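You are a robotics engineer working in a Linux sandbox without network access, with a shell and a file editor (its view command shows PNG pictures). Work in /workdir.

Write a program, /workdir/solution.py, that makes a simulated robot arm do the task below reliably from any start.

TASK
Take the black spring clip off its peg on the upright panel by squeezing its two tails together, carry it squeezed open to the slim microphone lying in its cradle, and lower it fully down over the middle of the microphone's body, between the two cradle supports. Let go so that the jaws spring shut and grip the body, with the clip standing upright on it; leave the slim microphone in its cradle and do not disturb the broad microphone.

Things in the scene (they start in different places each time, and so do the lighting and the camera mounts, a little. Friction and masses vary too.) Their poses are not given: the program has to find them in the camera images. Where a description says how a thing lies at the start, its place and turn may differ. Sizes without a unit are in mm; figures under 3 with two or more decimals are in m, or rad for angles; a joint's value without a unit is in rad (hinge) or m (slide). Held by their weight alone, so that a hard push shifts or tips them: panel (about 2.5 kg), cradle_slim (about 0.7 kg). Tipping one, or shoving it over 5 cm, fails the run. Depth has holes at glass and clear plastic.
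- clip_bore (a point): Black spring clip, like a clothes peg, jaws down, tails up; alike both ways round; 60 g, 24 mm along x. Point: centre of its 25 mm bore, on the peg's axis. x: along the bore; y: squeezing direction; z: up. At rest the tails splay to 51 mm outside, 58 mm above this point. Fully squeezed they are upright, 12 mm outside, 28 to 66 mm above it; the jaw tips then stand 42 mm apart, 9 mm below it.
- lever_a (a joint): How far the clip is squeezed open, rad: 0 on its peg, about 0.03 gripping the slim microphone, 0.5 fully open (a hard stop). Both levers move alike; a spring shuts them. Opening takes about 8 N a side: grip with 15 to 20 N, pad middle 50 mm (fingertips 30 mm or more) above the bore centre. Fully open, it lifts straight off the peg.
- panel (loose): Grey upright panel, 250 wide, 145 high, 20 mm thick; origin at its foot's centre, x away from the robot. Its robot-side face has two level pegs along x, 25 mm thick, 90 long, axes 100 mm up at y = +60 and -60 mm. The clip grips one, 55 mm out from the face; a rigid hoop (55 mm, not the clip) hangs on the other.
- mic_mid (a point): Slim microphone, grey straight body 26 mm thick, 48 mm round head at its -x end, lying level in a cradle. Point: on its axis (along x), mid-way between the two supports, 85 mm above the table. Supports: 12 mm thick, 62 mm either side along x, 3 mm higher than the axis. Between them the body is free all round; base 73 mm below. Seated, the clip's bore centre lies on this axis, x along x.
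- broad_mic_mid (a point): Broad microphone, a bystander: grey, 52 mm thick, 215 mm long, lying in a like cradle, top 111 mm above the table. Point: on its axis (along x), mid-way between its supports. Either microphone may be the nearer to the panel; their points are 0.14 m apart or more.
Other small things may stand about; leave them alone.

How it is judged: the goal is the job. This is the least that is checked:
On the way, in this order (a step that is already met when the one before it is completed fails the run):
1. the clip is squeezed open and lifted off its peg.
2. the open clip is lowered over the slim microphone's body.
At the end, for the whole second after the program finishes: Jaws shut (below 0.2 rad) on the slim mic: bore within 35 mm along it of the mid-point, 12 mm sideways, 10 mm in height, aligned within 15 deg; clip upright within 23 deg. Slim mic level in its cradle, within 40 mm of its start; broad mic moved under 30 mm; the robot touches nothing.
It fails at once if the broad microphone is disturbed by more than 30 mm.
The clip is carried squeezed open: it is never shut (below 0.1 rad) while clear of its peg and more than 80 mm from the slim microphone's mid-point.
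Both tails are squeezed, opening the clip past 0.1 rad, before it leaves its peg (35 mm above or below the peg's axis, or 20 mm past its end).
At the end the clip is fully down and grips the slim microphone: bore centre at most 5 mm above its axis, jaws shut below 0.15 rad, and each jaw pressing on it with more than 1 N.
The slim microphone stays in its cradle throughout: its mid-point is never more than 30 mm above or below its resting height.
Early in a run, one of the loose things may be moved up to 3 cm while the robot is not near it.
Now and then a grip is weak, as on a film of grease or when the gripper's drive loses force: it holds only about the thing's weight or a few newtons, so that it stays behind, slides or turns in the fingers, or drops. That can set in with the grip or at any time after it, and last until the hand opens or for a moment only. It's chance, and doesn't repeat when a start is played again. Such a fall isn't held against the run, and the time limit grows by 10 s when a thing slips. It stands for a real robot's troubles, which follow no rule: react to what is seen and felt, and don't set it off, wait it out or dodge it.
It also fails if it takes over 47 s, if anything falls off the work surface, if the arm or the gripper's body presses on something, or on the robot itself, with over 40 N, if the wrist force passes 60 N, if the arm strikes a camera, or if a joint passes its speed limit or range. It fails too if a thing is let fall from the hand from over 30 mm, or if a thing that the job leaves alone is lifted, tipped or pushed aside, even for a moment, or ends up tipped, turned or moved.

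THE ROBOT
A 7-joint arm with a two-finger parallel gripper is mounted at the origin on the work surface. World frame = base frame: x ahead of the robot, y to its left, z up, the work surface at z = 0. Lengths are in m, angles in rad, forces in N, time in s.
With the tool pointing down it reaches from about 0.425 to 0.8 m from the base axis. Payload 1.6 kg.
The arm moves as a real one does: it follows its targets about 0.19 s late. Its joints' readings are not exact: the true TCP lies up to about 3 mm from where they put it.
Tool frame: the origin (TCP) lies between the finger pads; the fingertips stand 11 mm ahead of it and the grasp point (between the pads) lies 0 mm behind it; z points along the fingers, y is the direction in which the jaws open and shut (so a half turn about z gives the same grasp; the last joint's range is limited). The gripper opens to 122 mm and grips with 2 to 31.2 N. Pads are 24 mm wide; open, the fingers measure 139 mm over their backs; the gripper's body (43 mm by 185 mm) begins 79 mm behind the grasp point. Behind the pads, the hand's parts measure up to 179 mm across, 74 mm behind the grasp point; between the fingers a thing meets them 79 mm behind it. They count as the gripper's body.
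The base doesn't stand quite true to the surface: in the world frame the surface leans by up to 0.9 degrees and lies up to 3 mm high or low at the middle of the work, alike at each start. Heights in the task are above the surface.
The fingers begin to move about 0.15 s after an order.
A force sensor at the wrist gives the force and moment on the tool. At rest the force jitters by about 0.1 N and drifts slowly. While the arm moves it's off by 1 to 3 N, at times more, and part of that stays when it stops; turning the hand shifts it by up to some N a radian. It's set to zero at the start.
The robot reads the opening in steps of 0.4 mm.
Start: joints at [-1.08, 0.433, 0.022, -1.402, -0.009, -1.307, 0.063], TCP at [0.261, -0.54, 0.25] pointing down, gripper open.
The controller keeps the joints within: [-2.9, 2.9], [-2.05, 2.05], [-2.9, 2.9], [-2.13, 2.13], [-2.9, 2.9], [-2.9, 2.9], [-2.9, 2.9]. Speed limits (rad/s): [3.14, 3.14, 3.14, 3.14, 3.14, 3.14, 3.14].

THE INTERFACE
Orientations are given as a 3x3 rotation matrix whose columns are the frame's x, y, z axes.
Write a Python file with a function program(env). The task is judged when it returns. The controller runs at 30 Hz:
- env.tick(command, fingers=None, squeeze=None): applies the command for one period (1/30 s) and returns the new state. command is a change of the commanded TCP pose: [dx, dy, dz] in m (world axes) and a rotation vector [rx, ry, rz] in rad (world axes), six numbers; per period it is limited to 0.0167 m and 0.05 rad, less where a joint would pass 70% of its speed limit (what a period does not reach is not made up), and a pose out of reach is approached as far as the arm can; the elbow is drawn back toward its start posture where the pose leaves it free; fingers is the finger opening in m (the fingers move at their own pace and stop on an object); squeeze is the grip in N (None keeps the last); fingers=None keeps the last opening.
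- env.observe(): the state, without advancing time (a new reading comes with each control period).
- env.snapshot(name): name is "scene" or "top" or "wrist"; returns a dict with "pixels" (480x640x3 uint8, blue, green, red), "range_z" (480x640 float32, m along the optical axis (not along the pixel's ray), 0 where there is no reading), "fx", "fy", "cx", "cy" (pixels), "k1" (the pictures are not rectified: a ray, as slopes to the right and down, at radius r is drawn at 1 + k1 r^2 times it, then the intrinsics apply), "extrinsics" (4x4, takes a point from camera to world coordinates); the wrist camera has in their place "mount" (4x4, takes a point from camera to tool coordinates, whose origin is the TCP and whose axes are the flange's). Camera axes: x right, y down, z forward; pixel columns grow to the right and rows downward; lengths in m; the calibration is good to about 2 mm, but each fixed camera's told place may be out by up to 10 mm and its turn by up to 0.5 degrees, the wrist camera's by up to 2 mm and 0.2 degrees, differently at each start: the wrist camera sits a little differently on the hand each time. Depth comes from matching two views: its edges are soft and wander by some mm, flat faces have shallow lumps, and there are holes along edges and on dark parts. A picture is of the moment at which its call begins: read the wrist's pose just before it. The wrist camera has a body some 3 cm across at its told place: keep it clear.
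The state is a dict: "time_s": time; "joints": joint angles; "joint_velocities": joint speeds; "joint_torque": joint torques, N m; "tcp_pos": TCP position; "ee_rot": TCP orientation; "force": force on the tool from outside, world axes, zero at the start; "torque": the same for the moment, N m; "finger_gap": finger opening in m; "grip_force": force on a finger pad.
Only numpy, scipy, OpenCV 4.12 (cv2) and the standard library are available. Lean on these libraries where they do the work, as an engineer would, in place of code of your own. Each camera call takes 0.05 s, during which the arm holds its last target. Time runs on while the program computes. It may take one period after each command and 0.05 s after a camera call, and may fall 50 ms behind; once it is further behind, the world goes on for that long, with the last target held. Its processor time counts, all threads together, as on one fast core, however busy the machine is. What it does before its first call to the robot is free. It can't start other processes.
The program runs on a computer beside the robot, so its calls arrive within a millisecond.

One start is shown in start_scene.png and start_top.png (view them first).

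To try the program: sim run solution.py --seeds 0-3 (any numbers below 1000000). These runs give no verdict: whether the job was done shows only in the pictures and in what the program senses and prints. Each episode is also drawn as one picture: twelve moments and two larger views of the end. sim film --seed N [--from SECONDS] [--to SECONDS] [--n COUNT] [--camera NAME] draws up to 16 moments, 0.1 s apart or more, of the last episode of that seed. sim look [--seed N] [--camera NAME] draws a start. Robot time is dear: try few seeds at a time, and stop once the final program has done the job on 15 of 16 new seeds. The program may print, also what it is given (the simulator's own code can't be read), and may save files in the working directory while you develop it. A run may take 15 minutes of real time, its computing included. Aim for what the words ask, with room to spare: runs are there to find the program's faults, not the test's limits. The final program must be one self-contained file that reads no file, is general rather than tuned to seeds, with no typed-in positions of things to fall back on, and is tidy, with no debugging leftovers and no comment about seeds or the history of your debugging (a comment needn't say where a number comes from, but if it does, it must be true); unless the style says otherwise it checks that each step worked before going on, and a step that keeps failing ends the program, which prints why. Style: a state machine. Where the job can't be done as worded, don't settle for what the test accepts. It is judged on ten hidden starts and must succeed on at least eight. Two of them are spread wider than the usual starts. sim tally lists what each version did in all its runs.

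View /workdir/start_scene.png

View /workdir/start_top.png

```bash
cd /workdir; ls -la; sim --help; sim run --help; sim look --help; sim film --help; nproc; python3 -c "import matplotlib; print(matplotlib.__version__)"
```

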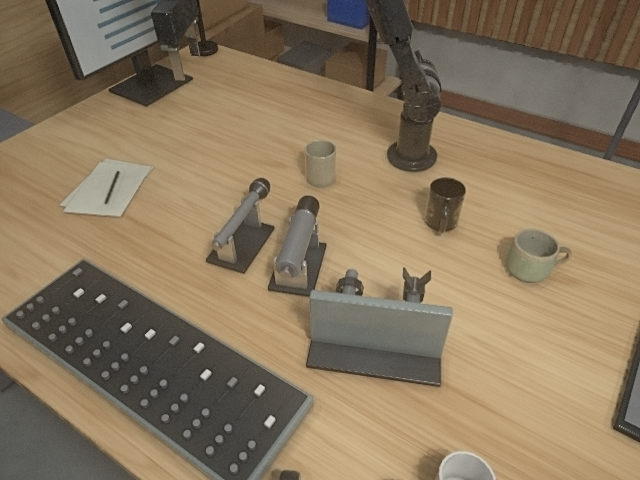

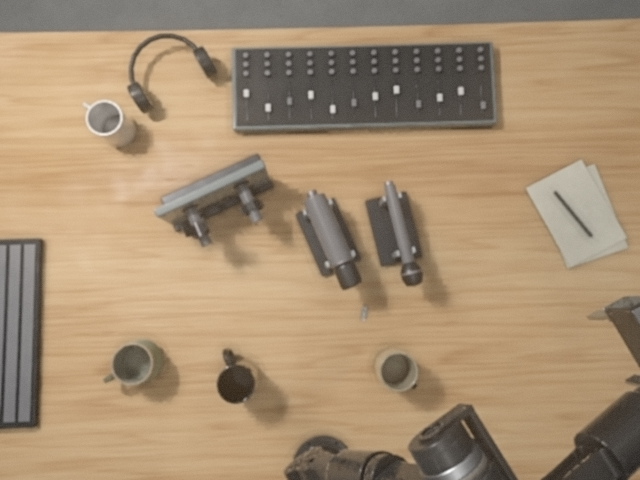

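```text
total 808
drwxr-xr-x  3 agent agent   4096 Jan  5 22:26 .
drwxr-xr-x 23 root  root    4096 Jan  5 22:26 ..
drwxr-xr-x  2 agent agent   4096 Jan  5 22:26 pics
-rw-r--r--  1 agent agent 430197 Jan  1  1970 start_scene.png
-rw-r--r--  1 agent agent 379049 Jan  1  1970 start_top.png
usage: sim [-h] {run,look,film,tally} ...

positional arguments:
  {run,look,film,tally}

options:
  -h, --help            show this help message and exit
usage: sim run [-h] [--seeds SEEDS] [--film] program

positional arguments:
  program

options:
  -h, --help     show this help message and exit
  --seeds SEEDS
  --film
usage: sim look [-h] [--seed SEED] [--camera CAMERA]

options:
  -h, --help       show this help message and exit
  --seed SEED
  --camera CAMERA
usage: sim film [-h] [--seed SEED] [--from START] [--to STOP] [--n N]
                [--camera CAMERA]

options:
  -h, --help       show this help message and exit
  --seed SEED
  --from START
  --to STOP
  --n N
  --camera CAMERA
4
Traceback (most recent call last):
  File "<string>", line 1, in <module>
    import matplotlib; print(matplotlib.__version__)
    ^^^^^^^^^^^^^^^^^
ModuleNotFoundError: No module named 'matplotlib'
```

```bash
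cd /workdir; for s in 1 2 3 4 5 6; do sim look --seed $s --camera top; done; ls pics
mkdir -p d; cat > cap0.py <<'E'
import numpy as np, pickle, time
def program(env):
    s=env.observe(); print(s)
    d={'state':s}
    for n in ('top','scene','wrist'):
        d[n]=env.snapshot(n)
        print(n,{k:v for k,v in d[n].items() if k not in('pixels','range_z')})
    d['top2']=env.snapshot('top')
    pickle.dump(d,open('d/start_%d.pkl'%(time.time()*1000),'wb'))
E
sim run cap0.py --seeds 0-0; ls d
```

```text
picture: /workdir/pics/look_1.png
picture: /workdir/pics/look_2.png
picture: /workdir/pics/look_3.png
picture: /workdir/pics/look_4.png
picture: /workdir/pics/look_5.png
picture: /workdir/pics/look_6.png
look_1.png
look_2.png
look_3.png
look_4.png
look_5.png
look_6.png
seed 0: ran (1.5 s)
  peaks (forces smoothed over 0.04 s; joint_speed as a share of its limit): {'wrist_N': 2.39, 'joint_speed': 0.02}
  printed:
    {'time_s': 0.0, 'joints': array([-1.07632825,  0.44316839,  0.02598724, -1.41042624, -0.00339738,
           -1.3067692 ,  0.06467863]), 'joint_velocities': array([ 0.00011018, -0.0130899 , -0.00751843,  0.00998828, -0.00846785,
            0.01124185, -0.01368863]), 'joint_torque': array([-1.10366770e-01, -1.75737520e+01, -1.07735294e+00,  7.79771206e+00,
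           -3.75354147e-01, -2.86601005e-01,  1.07675945e-02]), 'tcp_pos': array([ 0.26525266, -0.53488612,  0.23973391]), 'ee_rot': array([[ 0.43879997, -0.89858157, -0.00239777],
           [-0.89838175, -0.43875599,  0.020085  ],
           [-0.01910005, -0.00665919, -0.9997954 ]]), 'force': array([0., 0., 0.]), 'torque': array([-0.00287144, -0.00185735, -0.0043191 ]), 'grip_force': 0.0, 'finger_gap': 0.12182399999999999}
    top {'fx': 538.323678594626, 'fy': 538.323678594626, 'cx': 318.3010162269593, 'cy': 242.96901698213205, 'k1': 0.029450667900651806, 'extrinsics': array([[-0.01019135, -0.99204245,  0.12549073,  0.36427203],
           [-0.99994528,  0.00981436, -0.00362201, -0.0108185 ],
           [ 0.00236157, -0.12552078, -0.99208818,  1.22995332],
           [ 0.        ,  0.        ,  0.        ,  1.        ]])}
    scene {'fx': 511.8373922726861, 'fy': 511.8373922726861, 'cx': 314.5129172826343, 'cy': 243.05175216887727, 'k1': 0.043790990483148065, 'extrinsics': array([[-0.59751857,  0.5739867 , -0.55992038,  1.10760162],
           [ 0.80183099,  0.4331177 , -0.41167479,  0.45699514],
           [ 0.00621557, -0.69494484, -0.71903619,  0.88610644],
           [ 0.        ,  0.        ,  0.        ,  1.        ]])}
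    wrist {'fx': 427.9872045135194, 'fy': 427.9872045135194, 'cx': 316.8499086279182, 'cy': 243.8996055183354, 'k1': -0.009726749437801871, 'mount': array([[ 1.78137835e-04, -9.52390858e-01, -3.04879684e-01,
             8.22316082e-02],
           [ 9.99999849e-01,  1.09358831e-05,  5.50127091e-04,
             1.51476829e-02],
           [-5.20601883e-04, -3.04879735e-01,  9.52390716e-01,
            -1.39780412e-01],
           [ 0.00000000e+00,  0.00000000e+00,  0.00000000e+00,
             1.00000000e+00]])}
1 run
start_1799188008952.pkl
```

```bash
cd /workdir; python3 -c "
import cv2,numpy as np,pickle,glob
im=[cv2.imread('pics/look_%d.png'%i) for i in range(1,7)]
print(im[0].shape)
cv2.imwrite('v.png',np.vstack([np.hstack(im[:3]),np.hstack(im[3:])]))
"
cat > u.py <<'E'
import cv2,numpy as np,pickle,glob
def cloud(s,T=None):
    if T is None: T=s['extrinsics']
    v,u=np.mgrid[:480,:640]
    xd=(u-s['cx'])/s['fx'];yd=(v-s['cy'])/s['fy']
    x,y=xd,yd
    for _ in range(4):
        f=1+s['k1']*(x*x+y*y);x=xd/f;y=yd/f
    z=s['range_z']
    P=np.stack([x*z,y*z,z],-1)@T[:3,:3].T+T[:3,3]
    P[z==0]=np.nan
    return P
def hm(P,lo=-.01,hi=.18):
    c=cv2.applyColorMap((np.clip(np.nan_to_num((P[...,2]-lo)/(hi-lo)),0,1)*255).astype('u1'),cv2.COLORMAP_TURBO)
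    c[np.isnan(P[...,2])]=0
    return c
E
python3 -c "
from u import *
d=pickle.load(open(glob.glob('d/start*')[0],'rb'))
cv2.imwrite('v2.png',np.vstack([np.hstack([d[n]['pixels'],hm(cloud(d[n]))]) for n in('top','scene')]+[np.hstack([d['wrist']['pixels'],hm(cloud(d['top2']))])]))
"
```

View /workdir/v.png

View /workdir/v2.png

```text
(480, 640, 3)
```

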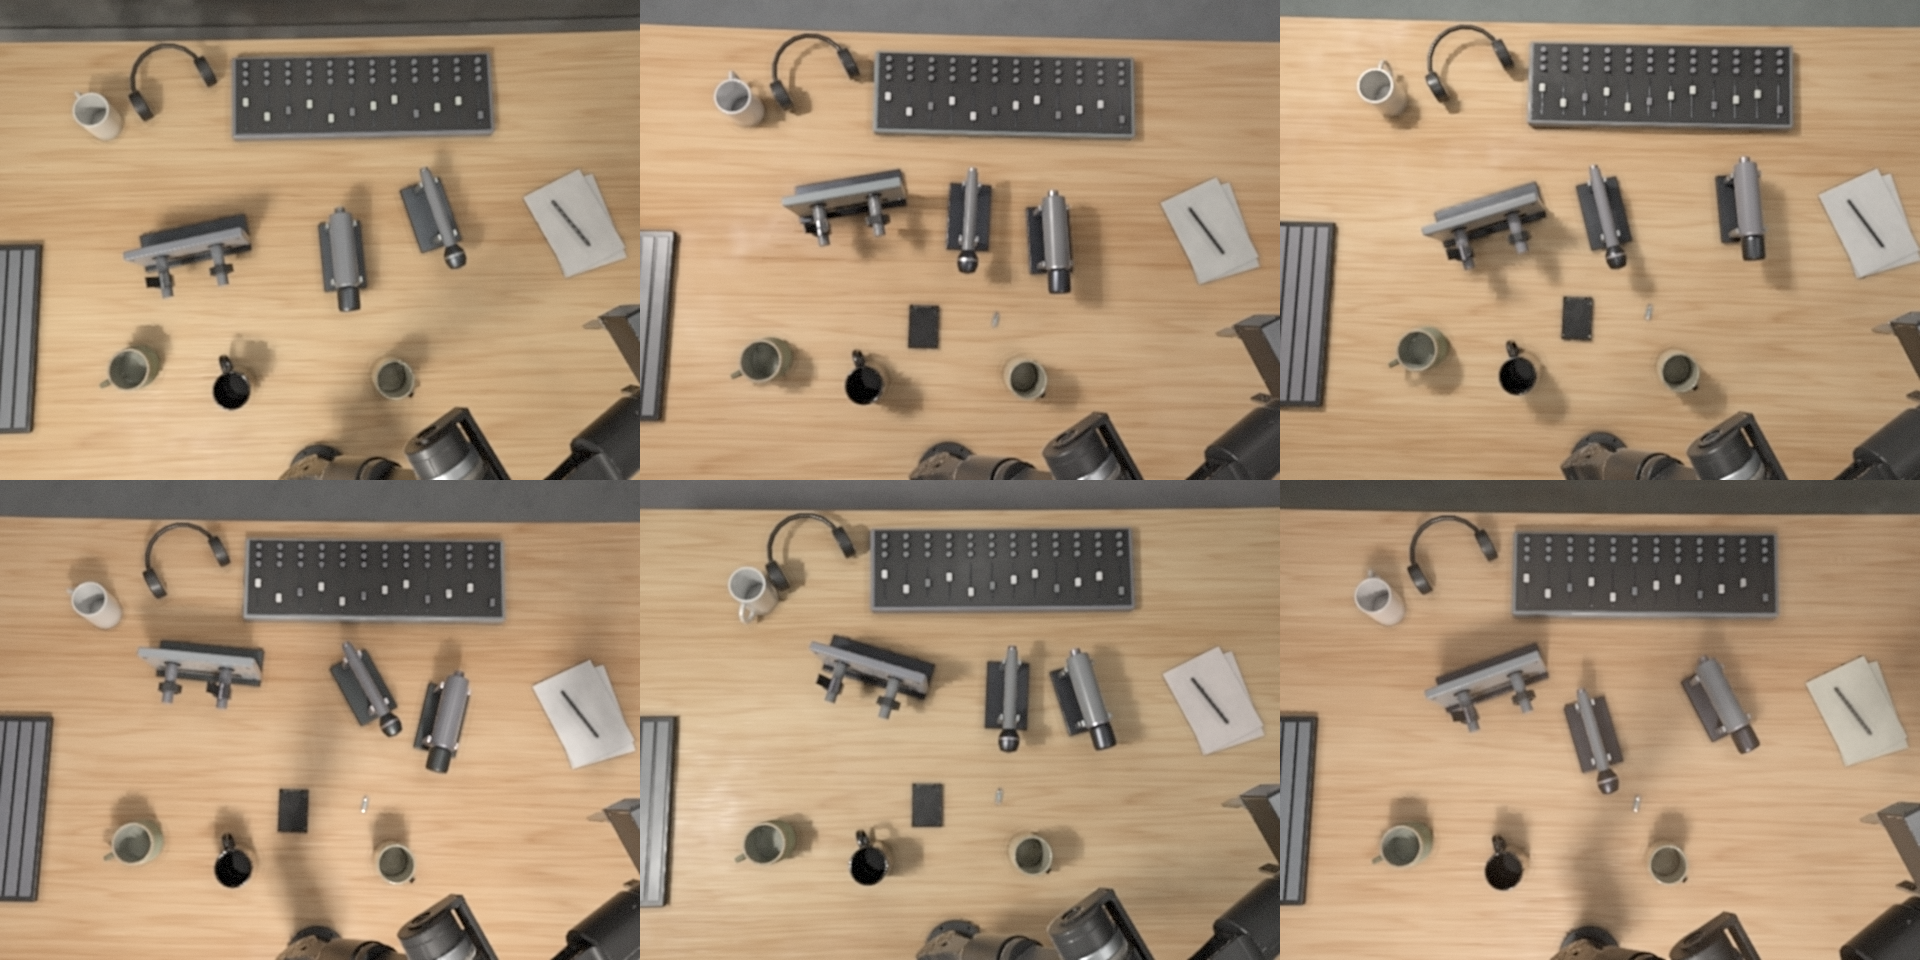

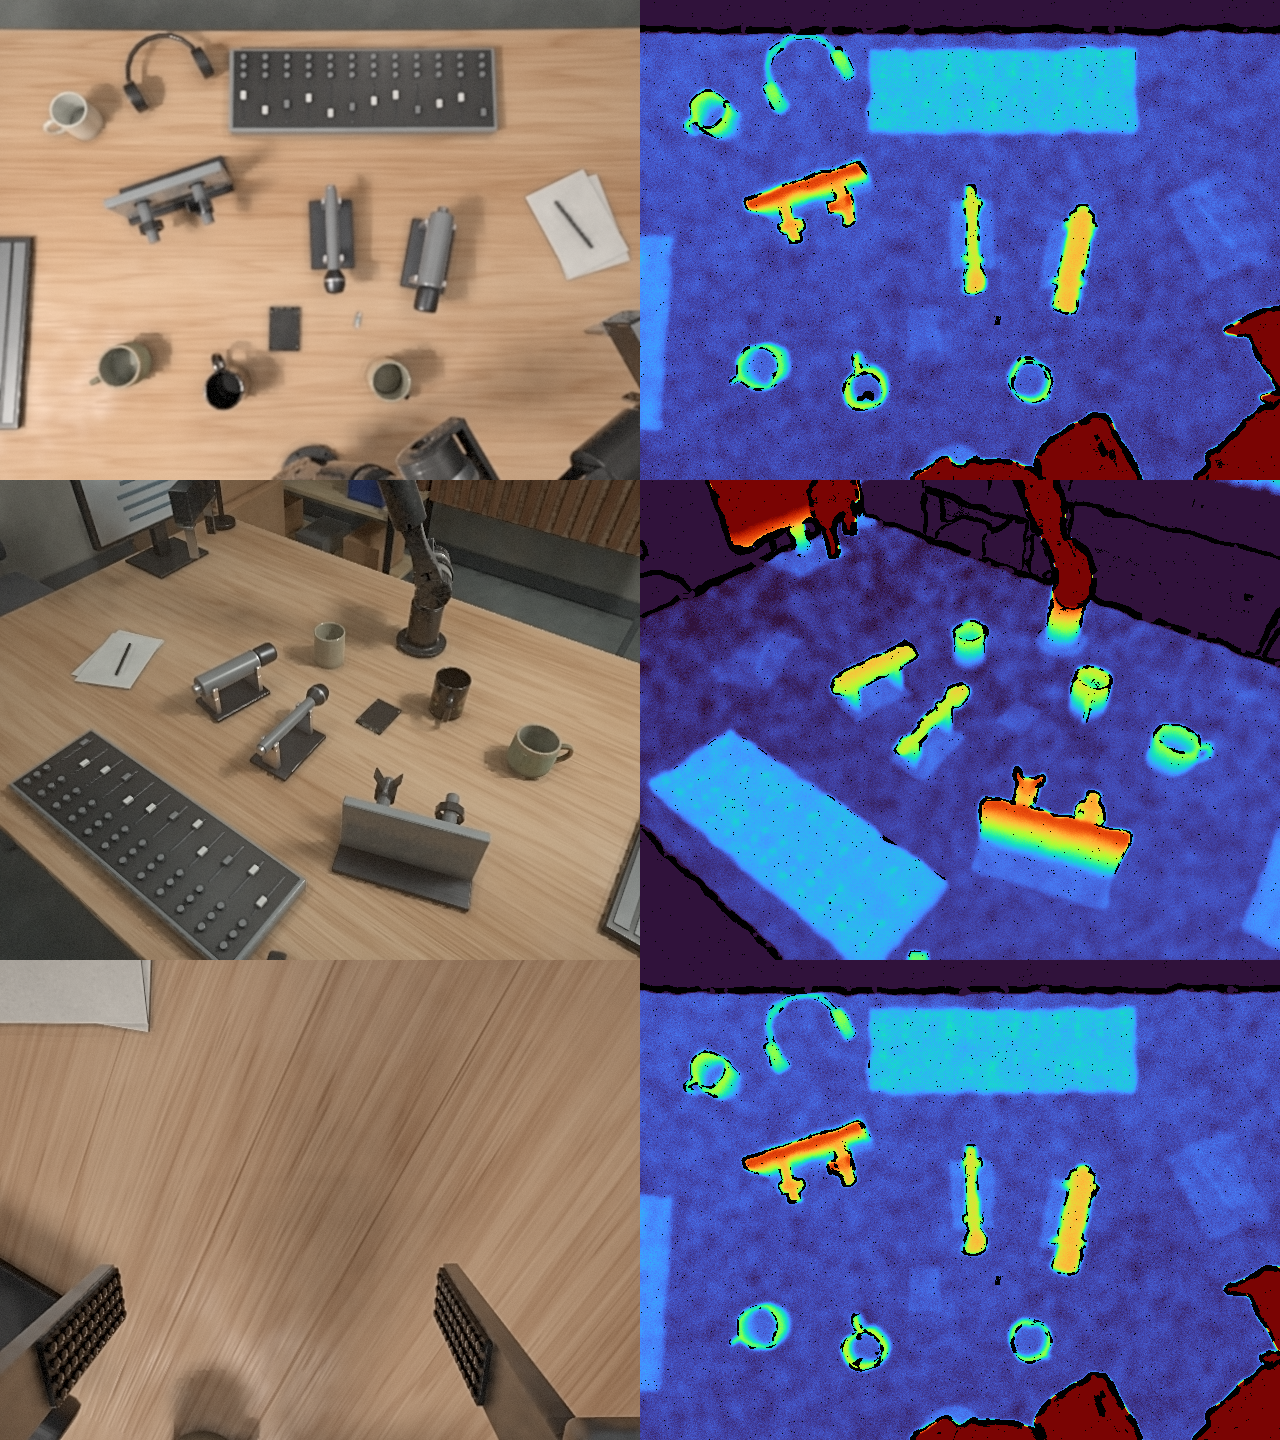

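```bash
cd /workdir; cat > base.py <<'E'
import numpy as np, cv2
from scipy.spatial.transform import Rotation as Rot
from scipy.optimize import least_squares
DT=1/30
def cloud(shot, pose, step=1):
    v,u=np.mgrid[0:480:step,0:640:step].astype(np.float32)
    xd=(u-shot['cx'])/shot['fx'];yd=(v-shot['cy'])/shot['fy']
    x,y=xd,yd
    for _ in range(3):
        f=1+shot['k1']*(x*x+y*y);x=xd/f;y=yd/f
    z=shot['range_z'][::step,::step]
    return np.stack([x*z,y*z,z],-1)[z>0]@pose[:3,:3].T+pose[:3,3]
def fit_table(P):
    P=P[(abs(P[:,2])<.04)&(P[:,0]>.15)&(np.hypot(P[:,0],P[:,1])<.85)][::15]
    A=np.c_[P[:,:2],np.ones(len(P))];c=np.array([0,0,np.median(P[:,2])])
    for tol in(.015,.008,.005,.004):
        k=abs(A@c-P[:,2])<tol;c=np.linalg.lstsq(A[k],P[k,2],rcond=None)[0]
    return c
G=.004;O=np.array([.1,-.7]);SH=(200,350)
def occ(P):
    ij=np.round((P[:,:2]-O)/G).astype(int);k=((ij>=0)&(ij<SH)).all(1)
    m=np.zeros(SH,np.float32);m[ij[k,0],ij[k,1]]=1;return m
def match(m,shape):
    a,b=np.mgrid[-42:43,-42:43]*G;best=(-9,)
    for yaw in np.radians(np.arange(-88,89,4)):
        c,s=np.cos(yaw),np.sin(yaw);x=c*a+s*b;y=-s*a+c*b
        i,o=shape(x,y)
        r=cv2.filter2D(m,-1,(i/i.sum()-o/o.sum()).astype(np.float32),borderType=cv2.BORDER_CONSTANT)
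        if r.max()>best[0]:best=(r.max(),O+G*np.array(np.unravel_index(r.argmax(),SH)),yaw)
    return best
def panel_shape(x,y):
    return (abs(x)<.01)&(abs(y)<.125),(abs(x)<.035)&(abs(y)<.15)&~((abs(x)<.018)&(abs(y)<.127))
def mic_shape(x,y):
    return ((abs(y)<.011)&(abs(x)<.095))|(np.hypot(x+.11,y)<.022),(abs(y)>.022)&(abs(y)<.04)&(abs(x)<.05)|((abs(y)<.02)&((abs(x-.125)<.012)|(abs(x+.15)<.012)))
def survey(shot):
    P=cloud(shot,shot['extrinsics']);t=fit_table(P);h=P[:,2]-P[:,:2]@t[:2]-t[2]
    return t,match(occ(P[(h>.128)&(h<.165)]),panel_shape),match(occ(P[(h>.075)&(h<.125)]),mic_shape)
def down(yaw):
    c,s=np.cos(yaw),np.sin(yaw);return np.array([[c,s,0],[s,-c,0],[0,0,-1.]])
class Arm:
    def __init__(s,env):
        s.env=env;s.st=env.observe();s.p=s.st['tcp_pos'].copy();s.R=s.st['ee_rot'].copy();s.log=[]
    def tick(s,p=None,R=None,**k):
        p=s.p if p is None else p;R=s.R if R is None else R
        s.st=s.env.tick(np.r_[p-s.p,Rot.from_matrix(R@s.R.T).as_rotvec()],**k);s.p,s.R=p,R
        s.log.append(dict(s.st,p=p,R=R))
    def wait(s,t,**k):
        for _ in range(round(t/DT)):s.tick(**k)
    def move(s,p,R,v=.35,w=1.):
        p0,R0=s.p,s.R;rv=Rot.from_matrix(R@R0.T).as_rotvec();d=np.linalg.norm(p-p0)
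        n=int(np.ceil(max(1.57*d/v,1.57*np.linalg.norm(rv)/w,.3)/DT))
        for i in range(1,n+1):
            f=.5-.5*np.cos(np.pi*i/n);s.tick(p0+f*(p-p0),Rot.from_rotvec(f*rv).as_matrix()@R0)
E
python3 -c "
from base import *
import pickle,glob,time
d=pickle.load(open(glob.glob('d/start*')[0],'rb'))
t=time.process_time();print(survey(d['top']),time.process_time()-t)
print(survey(d['top2']))
print(survey(d['scene']))
"
cp base.py cap1.py; cat >> cap1.py <<'E'
import pickle,time
def program(env):
    a=Arm(env);D=[]
    def snap(tag,cams=('wrist',)):
        for c in cams:
            st=env.observe();s=env.snapshot(c);D.append((tag,c,st,s))
        print(tag,round(st['time_s'],2),(st['tcp_pos']-a.p).round(4),Rot.from_matrix(st['ee_rot']@a.R.T).as_rotvec().round(4),st['force'].round(1),st['finger_gap'],st['grip_force'],st['joints'].round(2))
        return s
    top=snap('start',('top',))
    t,pan,mic=survey(top)
    a.move(np.r_[mic[1],.23],down(mic[2]));a.wait(.6);snap('mic')
    c,s=np.cos(pan[2]),np.sin(pan[2]);ex=np.array([c,s]);ey=np.array([-s,c])
    P=cloud(top,top['extrinsics']);h=P[:,2]-P[:,:2]@t[:2]-t[2]
    cand=[pan[1]-.065*ex+k*.06*ey for k in(1,-1)]
    n=[((np.linalg.norm(P[:,:2]-q,axis=1)<.035)&(h>.13)).sum() for q in cand];print(n)
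    q=cand[np.argmax(n)]
    a.move(np.r_[pan[1]-.065*ex,.25],down(pan[2]));a.wait(.6);snap('pan')
    a.move(np.r_[q,.21],down(pan[2]));a.wait(.6);snap('clip')
    a.move(np.r_[q-.05*ex,.20],down(pan[2]));a.wait(.6);snap('clip2')
    a.move(np.r_[q,.15],down(pan[2]),.15);a.wait(.6);snap('clip3',('wrist','scene'))
    pickle.dump((D,a.log),open('d/cap1_%d.pkl'%(time.time()*1000),'wb'))
E
sim run cap1.py --seeds 0-0
python3 -c "
from u import *
D,log=pickle.load(open(sorted(glob.glob('d/cap1*'))[-1],'rb'))
r=[]
for tag,c,st,s in D:
    if c=='wrist':
        T=np.eye(4);T[:3,:3]=st['ee_rot'];T[:3,3]=st['tcp_pos']
        r.append(np.hstack([s['pixels'],hm(cloud(s,T@s['mount']))]))
cv2.imwrite('v.png',np.vstack(r[:2]));cv2.imwrite('v2.png',np.vstack(r[2:]))
"
```

View /workdir/v.png

View /workdir/v2.png

```text
(array([0.00541693, 0.00101173, 0.00270346]), (np.float32(0.88178915), array([0.624, 0.308]), np.float64(0.3490658503988659)), (np.float32(0.9382716), array([ 0.532, -0.044]), np.float64(0.0))) 0.64745054
(array([0.00590226, 0.00132398, 0.00243377]), (np.float32(0.87539935), array([0.628, 0.3  ]), np.float64(0.3490658503988659)), (np.float32(0.91358024), array([ 0.532, -0.044]), np.float64(0.0)))
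(array([-1.14935859e-05,  5.44171840e-03,  1.31856300e-03]), (np.float32(0.924623), array([0.612, 0.3  ]), np.float64(0.3490658503988659)), (np.float32(0.82102776), array([ 0.528, -0.044]), np.float64(0.0)))
seed 0: ran (10.34 s, 0.26 s of it while the program computed)
  peaks (forces smoothed over 0.04 s; joint_speed as a share of its limit): {'wrist_N': 3.4, 'joint_speed': 0.18}
  printed:
    start 0.0 [0. 0. 0.] [0. 0. 0.] [0. 0. 0.] 0.12182399999999999 0.0 [-1.08  0.44  0.03 -1.41 -0.   -1.31  0.06]
    mic 3.44 [-0.0047 -0.0067  0.0097] [-0.0076 -0.0167 -0.0061] [-4.5 -2.   1.5] 0.12182399999999999 0.0 [-0.22  0.27  0.24 -1.67 -0.08 -1.2   0.05]
    [np.int64(0), np.int64(131)]
    pan 5.59 [-0.0023 -0.0109  0.0098] [-0.0028 -0.0177 -0.013 ] [-5.5 -3.1  1.7] 0.12182399999999999 0.0 [ 0.34  0.44  0.27 -1.36 -0.13 -1.34  0.27]
    clip 6.58 [-0.0039 -0.0068  0.0099] [ 0.0003 -0.0181 -0.0052] [-5.9 -3.5  1.2] 0.12182399999999999 0.0 [ 0.31  0.46  0.18 -1.43 -0.09 -1.24  0.15]
    clip2 7.53 [-0.0032 -0.0067  0.0092] [-0.0001 -0.019  -0.0062] [-5.  -3.1  1.3] 0.12182399999999999 0.0 [ 0.35  0.38  0.11 -1.58 -0.05 -1.16  0.13]
    clip3 8.99 [-0.0041 -0.0053  0.01  ] [-0.0004 -0.0194 -0.0031] [-5.2 -3.5  1.6] 0.12182399999999999 0.0 [ 0.38  0.52  0.08 -1.5  -0.05 -1.11  0.12]
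seed 0 drawn, picture: /workdir/pics/film_2_0.png
1 run
```

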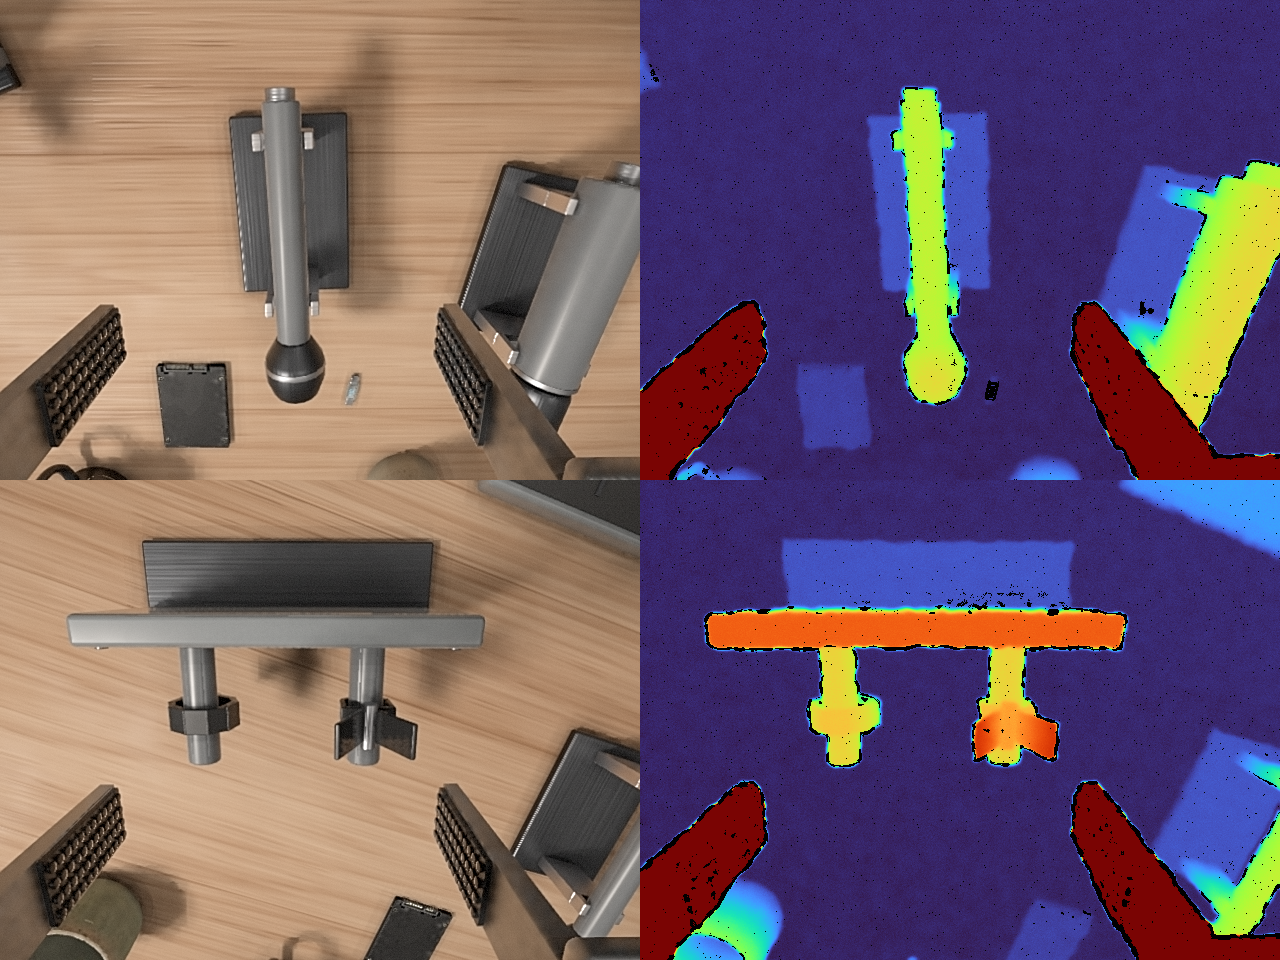

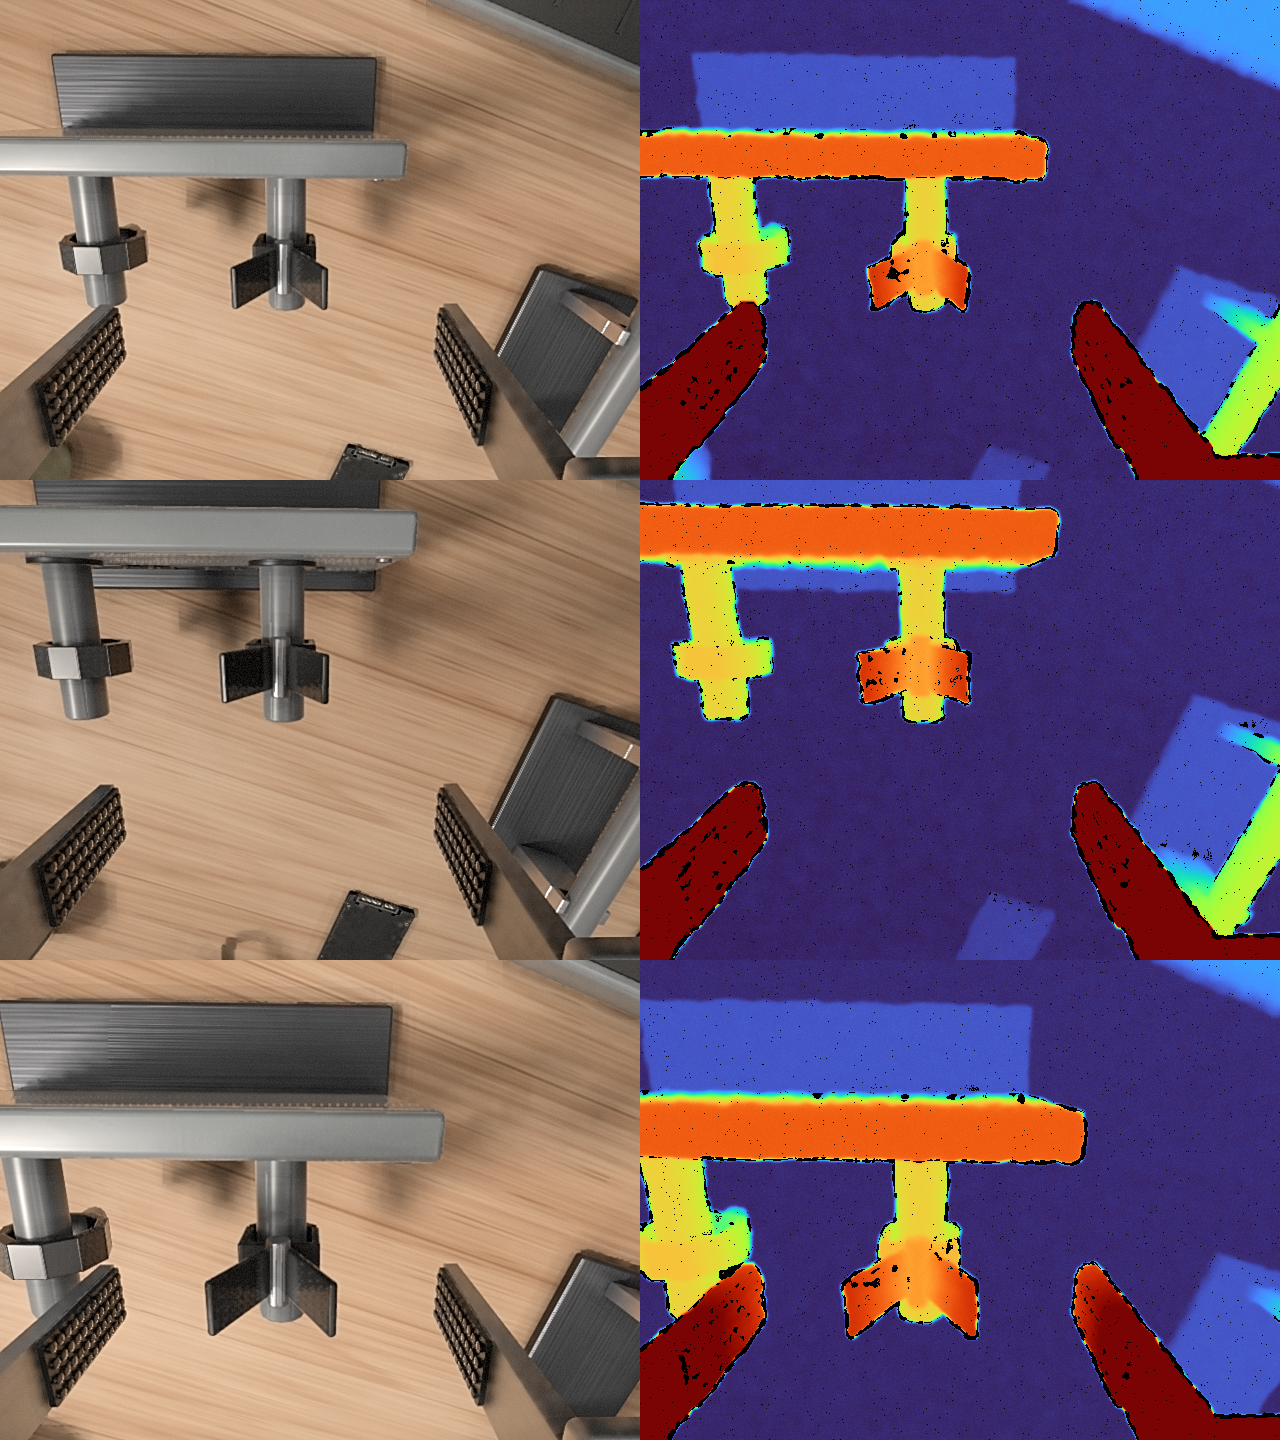

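```bash
cd /workdir; cat > a1.py <<'E'
from u import *
from scipy.spatial.transform import Rotation as Rot
np.set_printoptions(suppress=True,linewidth=170,precision=1)
D,log=pickle.load(open(sorted(glob.glob('d/cap1*'))[-1],'rb'))
for i,l in enumerate(log):
    if i<12 or i%4==0:
        o=log[max(0,i-6)]
        print(i,round(l['time_s'],2),l['p']*1000,(l['tcp_pos']-o['p'])*1000,Rot.from_matrix(l['ee_rot']@o['R'].T).as_rotvec()*1000,l['force'])
rows=[]
for tag,c,st,s in D:
    if c=='wrist':
        T=np.eye(4);T[:3,:3]=st['ee_rot'];T[:3,3]=st['tcp_pos']
        P=cloud(s,T@s['mount']).reshape(-1,3);P=P[~np.isnan(P[:,0])]
        import base;print(tag,base.fit_table(P)*1000)
        o,y=(np.r_[.532,-.044,.085],0.04) if tag=='mic' else (np.r_[log[-1]['p'][:2],.1],.349)
        Q=(P-o)@Rot.from_euler('z',y).as_matrix()
        Q=Q[(abs(Q[:,1])<.045)&(abs(Q[:,0])<.15)&(Q[:,2]>-.03)&(Q[:,2]<.07)]
        ims=[]
        for a,b,w,k in((0,1,1000,Q),(0,2,1000,Q),(1,2,400,Q[abs(Q[:,0])<.045])):
            im=np.full((400,w,3),255,'u1')
            for g in range(-15,16):
                im[:,np.clip(w//2+g*35,0,w-1)]=200 if g else 100;im[np.clip(250+g*35,0,399)]=200 if g else 100
            im[np.clip(250-k[:,b]*3500,0,399).astype(int),np.clip(w//2+k[:,a]*3500,0,w-1).astype(int)]=hm(k[None],-.03,.07)[0]
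            ims.append(im)
        rows.append(np.hstack(ims))
cv2.imwrite('v.png',np.vstack(rows[:4]))
E
python3 a1.py
```

View /workdir/v.png

```text
0 0.34 [ 265.4 -534.7  239.7] [ 0.4 -0.6  1.4] [-3.2 -1.1  0.3] [-0.3  0.   2.1]
1 0.38 [ 265.7 -534.   239.7] [ 0.3 -0.9  2. ] [-4.5 -1.4  0.2] [-0.3 -0.4  3. ]
2 0.41 [ 266.3 -533.   239.7] [ 0.2 -0.6  1.2] [-2.8 -0.8  0.1] [-0.5 -0.4  1.9]
3 0.44 [ 267.1 -531.5  239.7] [ 0.2 -0.3  0.3] [-1.2 -0.2  0.2] [-0.2 -0.4  0.6]
4 0.47 [ 268.1 -529.7  239.6] [ 0.4 -0.4  0.8] [-1.9 -0.7  0.3] [ 0.3 -0.4  0.7]
5 0.51 [ 269.3 -527.4  239.6] [ 0.3 -0.8  1.8] [-4.3 -0.6  0.8] [-0.2 -0.1  2.1]
6 0.54 [ 270.8 -524.7  239.5] [ 0.  -0.9  2. ] [-5.4 -0.   2.2] [-0.3 -0.6  1.3]
7 0.57 [ 272.5 -521.6  239.5] [-0.5 -1.2  1.9] [-5.5  0.1  1.8] [-0.2 -0.3  0.8]
8 0.61 [ 274.4 -518.1  239.4] [-1.5 -1.6  2.1] [-6.5  0.4  0.9] [-0.3 -0.5  1.2]
9 0.64 [ 276.5 -514.2  239.3] [-2.7 -2.1  2.9] [-8.   0.4 -0.6] [-0.2 -0.   1.4]
10 0.68 [ 278.8 -509.9  239.2] [-4.2 -2.8  3.8] [-9.9  0.3 -2.7] [-0.7 -0.4  1.7]
11 0.71 [ 281.3 -505.3  239.1] [-5.9 -3.6  4.8] [-11.9   0.1  -5.3] [-0.7 -0.8  1.7]
12 0.74 [ 284.1 -500.3  239. ] [-8.  -4.3  5.7] [-14.4   1.8  -8. ] [-1.8 -1.4  1.4]
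16 0.88 [ 296.9 -476.7  238.6] [-6.8 -3.   8.4] [-18.6  -0.7  -5.1] [-1.1 -1.1  1. ]
20 1.01 [ 312.4 -448.1  238. ] [1.9 1.9 9.2] [-17.9  -6.1  13.2] [-0.1  0.   1. ]
24 1.14 [ 330.4 -415.1  237.4] [5.9 5.  9.8] [-18.   -8.7  21.6] [-0.3  0.5  1.6]
28 1.27 [ 350.1 -378.7  236.6] [ 4.6  4.7 10.2] [-18.4  -9.5  20.2] [-1.9 -0.5  1.4]
32 1.41 [ 371.3 -339.8  235.9] [ 2.8  3.6 10.5] [-18.  -11.1  16.2] [-2.   0.5  0.8]
36 1.54 [ 393.1 -299.6  235.1] [ 1.9  3.  10.7] [-17.5 -12.4  14.6] [-2.6  0.6  1.4]
40 1.68 [ 415.1 -259.1  234.3] [ 2.7  3.9 10.8] [-16.3 -14.4  18.3] [-2.5 -1.2  1.3]
44 1.81 [ 436.7 -219.4  233.5] [ 2.6  4.  11. ] [-15.3 -15.9  18.9] [-3.2  0.   0.5]
48 1.94 [ 457.2 -181.6  232.7] [ 2.3  4.3 11. ] [-14.1 -17.2  19.4] [-1.6 -1.   1. ]
52 2.08 [ 476.1 -146.8  232. ] [ 2.3  5.5 11.2] [-12.7 -18.7  22. ] [-3.2 -1.1  0.9]
56 2.21 [ 492.9 -115.9  231.4] [-1.  6. 12.] [-12.8 -19.5  21.7] [-5.1 -1.5  1.6]
60 2.34 [507.2 -89.7 230.9] [-4.7  5.7 12. ] [-11.  -15.   19.9] [-3.4 -0.5  1.5]
64 2.48 [518.4 -68.9 230.5] [-5.8  4.6 12.3] [-10.3 -16.7  17.5] [-4.6 -1.   1.3]
68 2.61 [526.5 -54.2 230.2] [-6.9  3.6 12.5] [ -9.3 -17.2  15.1] [-4.4 -1.9  1. ]
72 2.74 [531.  -45.9 230. ] [-6.   0.8 12.1] [ -8.6 -19.4   8.9] [-3.9 -1.2  0.4]
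76 2.88 [532. -44. 230.] [-4.9 -0.8 10.9] [ -5.9 -20.    3.4] [-4.2 -1.8  1.3]
80 3.01 [532. -44. 230.] [-4.5 -4.9 10.2] [ -7.3 -20.6  -2.9] [-4.7 -2.2  1.4]
84 3.14 [532. -44. 230.] [-4.3 -6.   9.8] [ -7.8 -19.   -4.5] [-4.3 -1.9  1.3]
88 3.27 [532. -44. 230.] [-5.  -6.8  9.7] [ -7.9 -16.2  -6.1] [-4.3 -2.   1.4]
92 3.41 [532. -44. 230.] [-4.9 -6.9  9.7] [ -7.7 -16.3  -6.4] [-4.6 -2.1  1.4]
96 3.59 [532.3 -40.4 230.2] [-4.2 -5.7  9.7] [ -7.  -17.9  -4.5] [-4.6 -1.8  1.3]
100 3.73 [533.8 -24.7 231.2] [-4.  -4.8  9.9] [ -6.9 -18.4  -4.1] [-4.8 -2.1  1.3]
104 3.86 [536.3   2.3 232.8] [-3.6 -5.6 10.1] [ -8.5 -19.4  -9.9] [-4.2 -3.4  1.3]
108 3.99 [539.7  38.4 235. ] [-3.  -0.8 10.2] [ -5.2 -19.5  -3.6] [-4.7 -1.7  1.9]
112 4.12 [543.7  81.  237.6] [-2.5  0.6 10.3] [ -4.6 -19.6  -1.7] [-4.6 -3.9  0.9]
116 4.26 [548.  126.6 240.3] [-2.   1.2 10.4] [ -3.7 -19.8  -0.4] [-4.5 -3.6  2.4]
120 4.39 [552.2 171.8 243.1] [-1.7  1.2 10.3] [ -2.5 -19.9   0.2] [-5.7 -1.7  1.2]
124 4.53 [556.1 213.1 245.6] [-1.7  0.4 10.2] [ -1.3 -19.8  -0.1] [-4.3 -1.6  0.7]
128 4.66 [559.3 247.2 247.7] [-2.2 -0.4 10. ] [ -0.4 -19.7  -0.1] [-4.3 -3.7  1.1]
132 4.79 [561.6 271.5 249.1] [-3.8  0.6  9.7] [  0.6 -19.7   3.2] [-5.1 -3.4  1. ]
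136 4.92 [562.8 284.2 249.9] [-5.5  5.   9.5] [  8.6 -22.8  11.6] [-5.2 -1.8  1.9]
140 5.06 [562.9 285.8 250. ] [-5.4 -0.9  9.4] [  4.6 -21.5   4.9] [-5.1 -3.5  1. ]
144 5.19 [562.9 285.8 250. ] [-4.7 -3.8  9.6] [  2.  -21.9   0.5] [-5.4 -3.7  1.3]
148 5.33 [562.9 285.8 250. ] [-2.8 -7.5  9.8] [ -1.4 -22.1  -7.8] [-5.2 -3.2  0.8]
152 5.46 [562.9 285.8 250. ] [ -2.3 -11.9   9.8] [ -4.1 -17.2 -14.3] [-5.5 -3.4  1.5]
156 5.59 [562.9 285.8 250. ] [ -2.3 -10.9   9.8] [ -2.8 -17.7 -13. ] [-5.5 -3.1  1.7]
160 5.78 [570.  266.3 236.2] [-4.3 -4.8  9.5] [  0.2 -19.8  -0.8] [-5.4 -3.8  1.6]
164 5.91 [581.5 234.8 213.8] [-1.4  0.2  5.9] [ 15.7 -30.4  22.4] [-5.6 -1.1  2.9]
168 6.04 [583.4 229.4 210. ] [-2.2 -3.9  9.1] [  2.8 -22.    9. ] [-4.9 -4.1  1.7]
172 6.17 [583.4 229.4 210. ] [-1.6 -7.2 14.1] [ -6.8 -25.2 -14.6] [-5.1 -5.2  2. ]
176 6.31 [583.4 229.4 210. ] [-4.3  2.  11. ] [  6.9 -23.1   5.1] [-5.3 -4.   1.1]
180 6.44 [583.4 229.4 210. ] [-4.7  1.2 10.5] [  5.5 -22.6   6.8] [-5.5 -3.   1. ]
184 6.58 [583.4 229.4 210. ] [-3.9 -6.8  9.9] [  0.3 -18.1  -5.2] [-5.9 -3.5  1.2]
188 6.76 [564.  222.3 205.9] [ -2.4 -11.8   9.1] [ -2.3 -21.  -14. ] [-4.8 -3.7  2.7]
192 6.89 [537.9 212.8 200.3] [-12.9  -6.9   0.8] [  1.5 -13.2  -2.5] [-4.8 -3.3  1.8]
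196 7.03 [536.5 212.3 200. ] [-8.   0.7  4. ] [-1.7 -6.1  7.8] [-6.8 -3.6  1.4]
200 7.16 [536.5 212.3 200. ] [-3.   0.1  5.9] [ -2.1 -10.9   5.2] [-5.2 -3.   2. ]
204 7.29 [536.5 212.3 200. ] [-3.6 -3.3  7.5] [ -0.9 -15.7  -0.2] [-5.3 -3.3  1.2]
208 7.42 [536.5 212.3 200. ] [-3.4 -5.5  8.7] [ -0.2 -18.2  -4. ] [-5.3 -3.2  1.4]
212 7.61 [536.7 212.4 199.8] [-3.1 -7.5  9.3] [ -0.1 -19.1  -7.5] [-5.  -3.2  1.2]
216 7.74 [541.7 214.2 194.4] [-3.1 -7.9  9.3] [ -0.4 -19.8  -8.1] [-5.2 -3.2  1.3]
220 7.88 [552.1 218.  183.4] [-3.1 -5.8 10.1] [  1.1 -23.3  -4.5] [-5.3 -2.9  2.3]
224 8.01 [564.7 222.6 169.9] [-2.4 -3.5  9. ] [  2.7 -22.7  -2.6] [-5.6 -3.8  1.4]
228 8.14 [576.  226.7 157.9] [-2.2 -3.4  8.1] [  1.7 -21.   -2.3] [-5.8 -3.7  1.4]
232 8.28 [582.6 229.1 150.9] [-2.9 -4.4  8.3] [  0.7 -19.6  -3.1] [-4.8 -3.3  1.2]
236 8.41 [583.4 229.4 150. ] [-3.8 -5.9  9.6] [  0.9 -20.1  -4.9] [-5.1 -3.4  1.4]
240 8.54 [583.4 229.4 150. ] [-3.7 -6.  10.6] [  0.9 -22.5  -4.5] [-5.  -3.3  1.3]
244 8.68 [583.4 229.4 150. ] [-3.3 -5.6 10.2] [  0.1 -22.3  -3.4] [-5.1 -3.5  1.3]
248 8.81 [583.4 229.4 150. ] [-4.4 -5.7 10.1] [ -1.2 -18.5  -3.2] [-5.3 -3.5  1.4]
252 8.94 [583.4 229.4 150. ] [-4.2 -5.4  9.9] [ -0.6 -19.1  -3.1] [-5.2 -3.4  1.4]
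mic [ 2.8  0.8 -5.8]
pan [ 3.  -1.1 -6. ]
clip [ 2.8 -0.6 -5.7]
clip2 [ 2.6 -0.8 -5.6]
clip3 [ 2.6 -0.2 -5.3]
```

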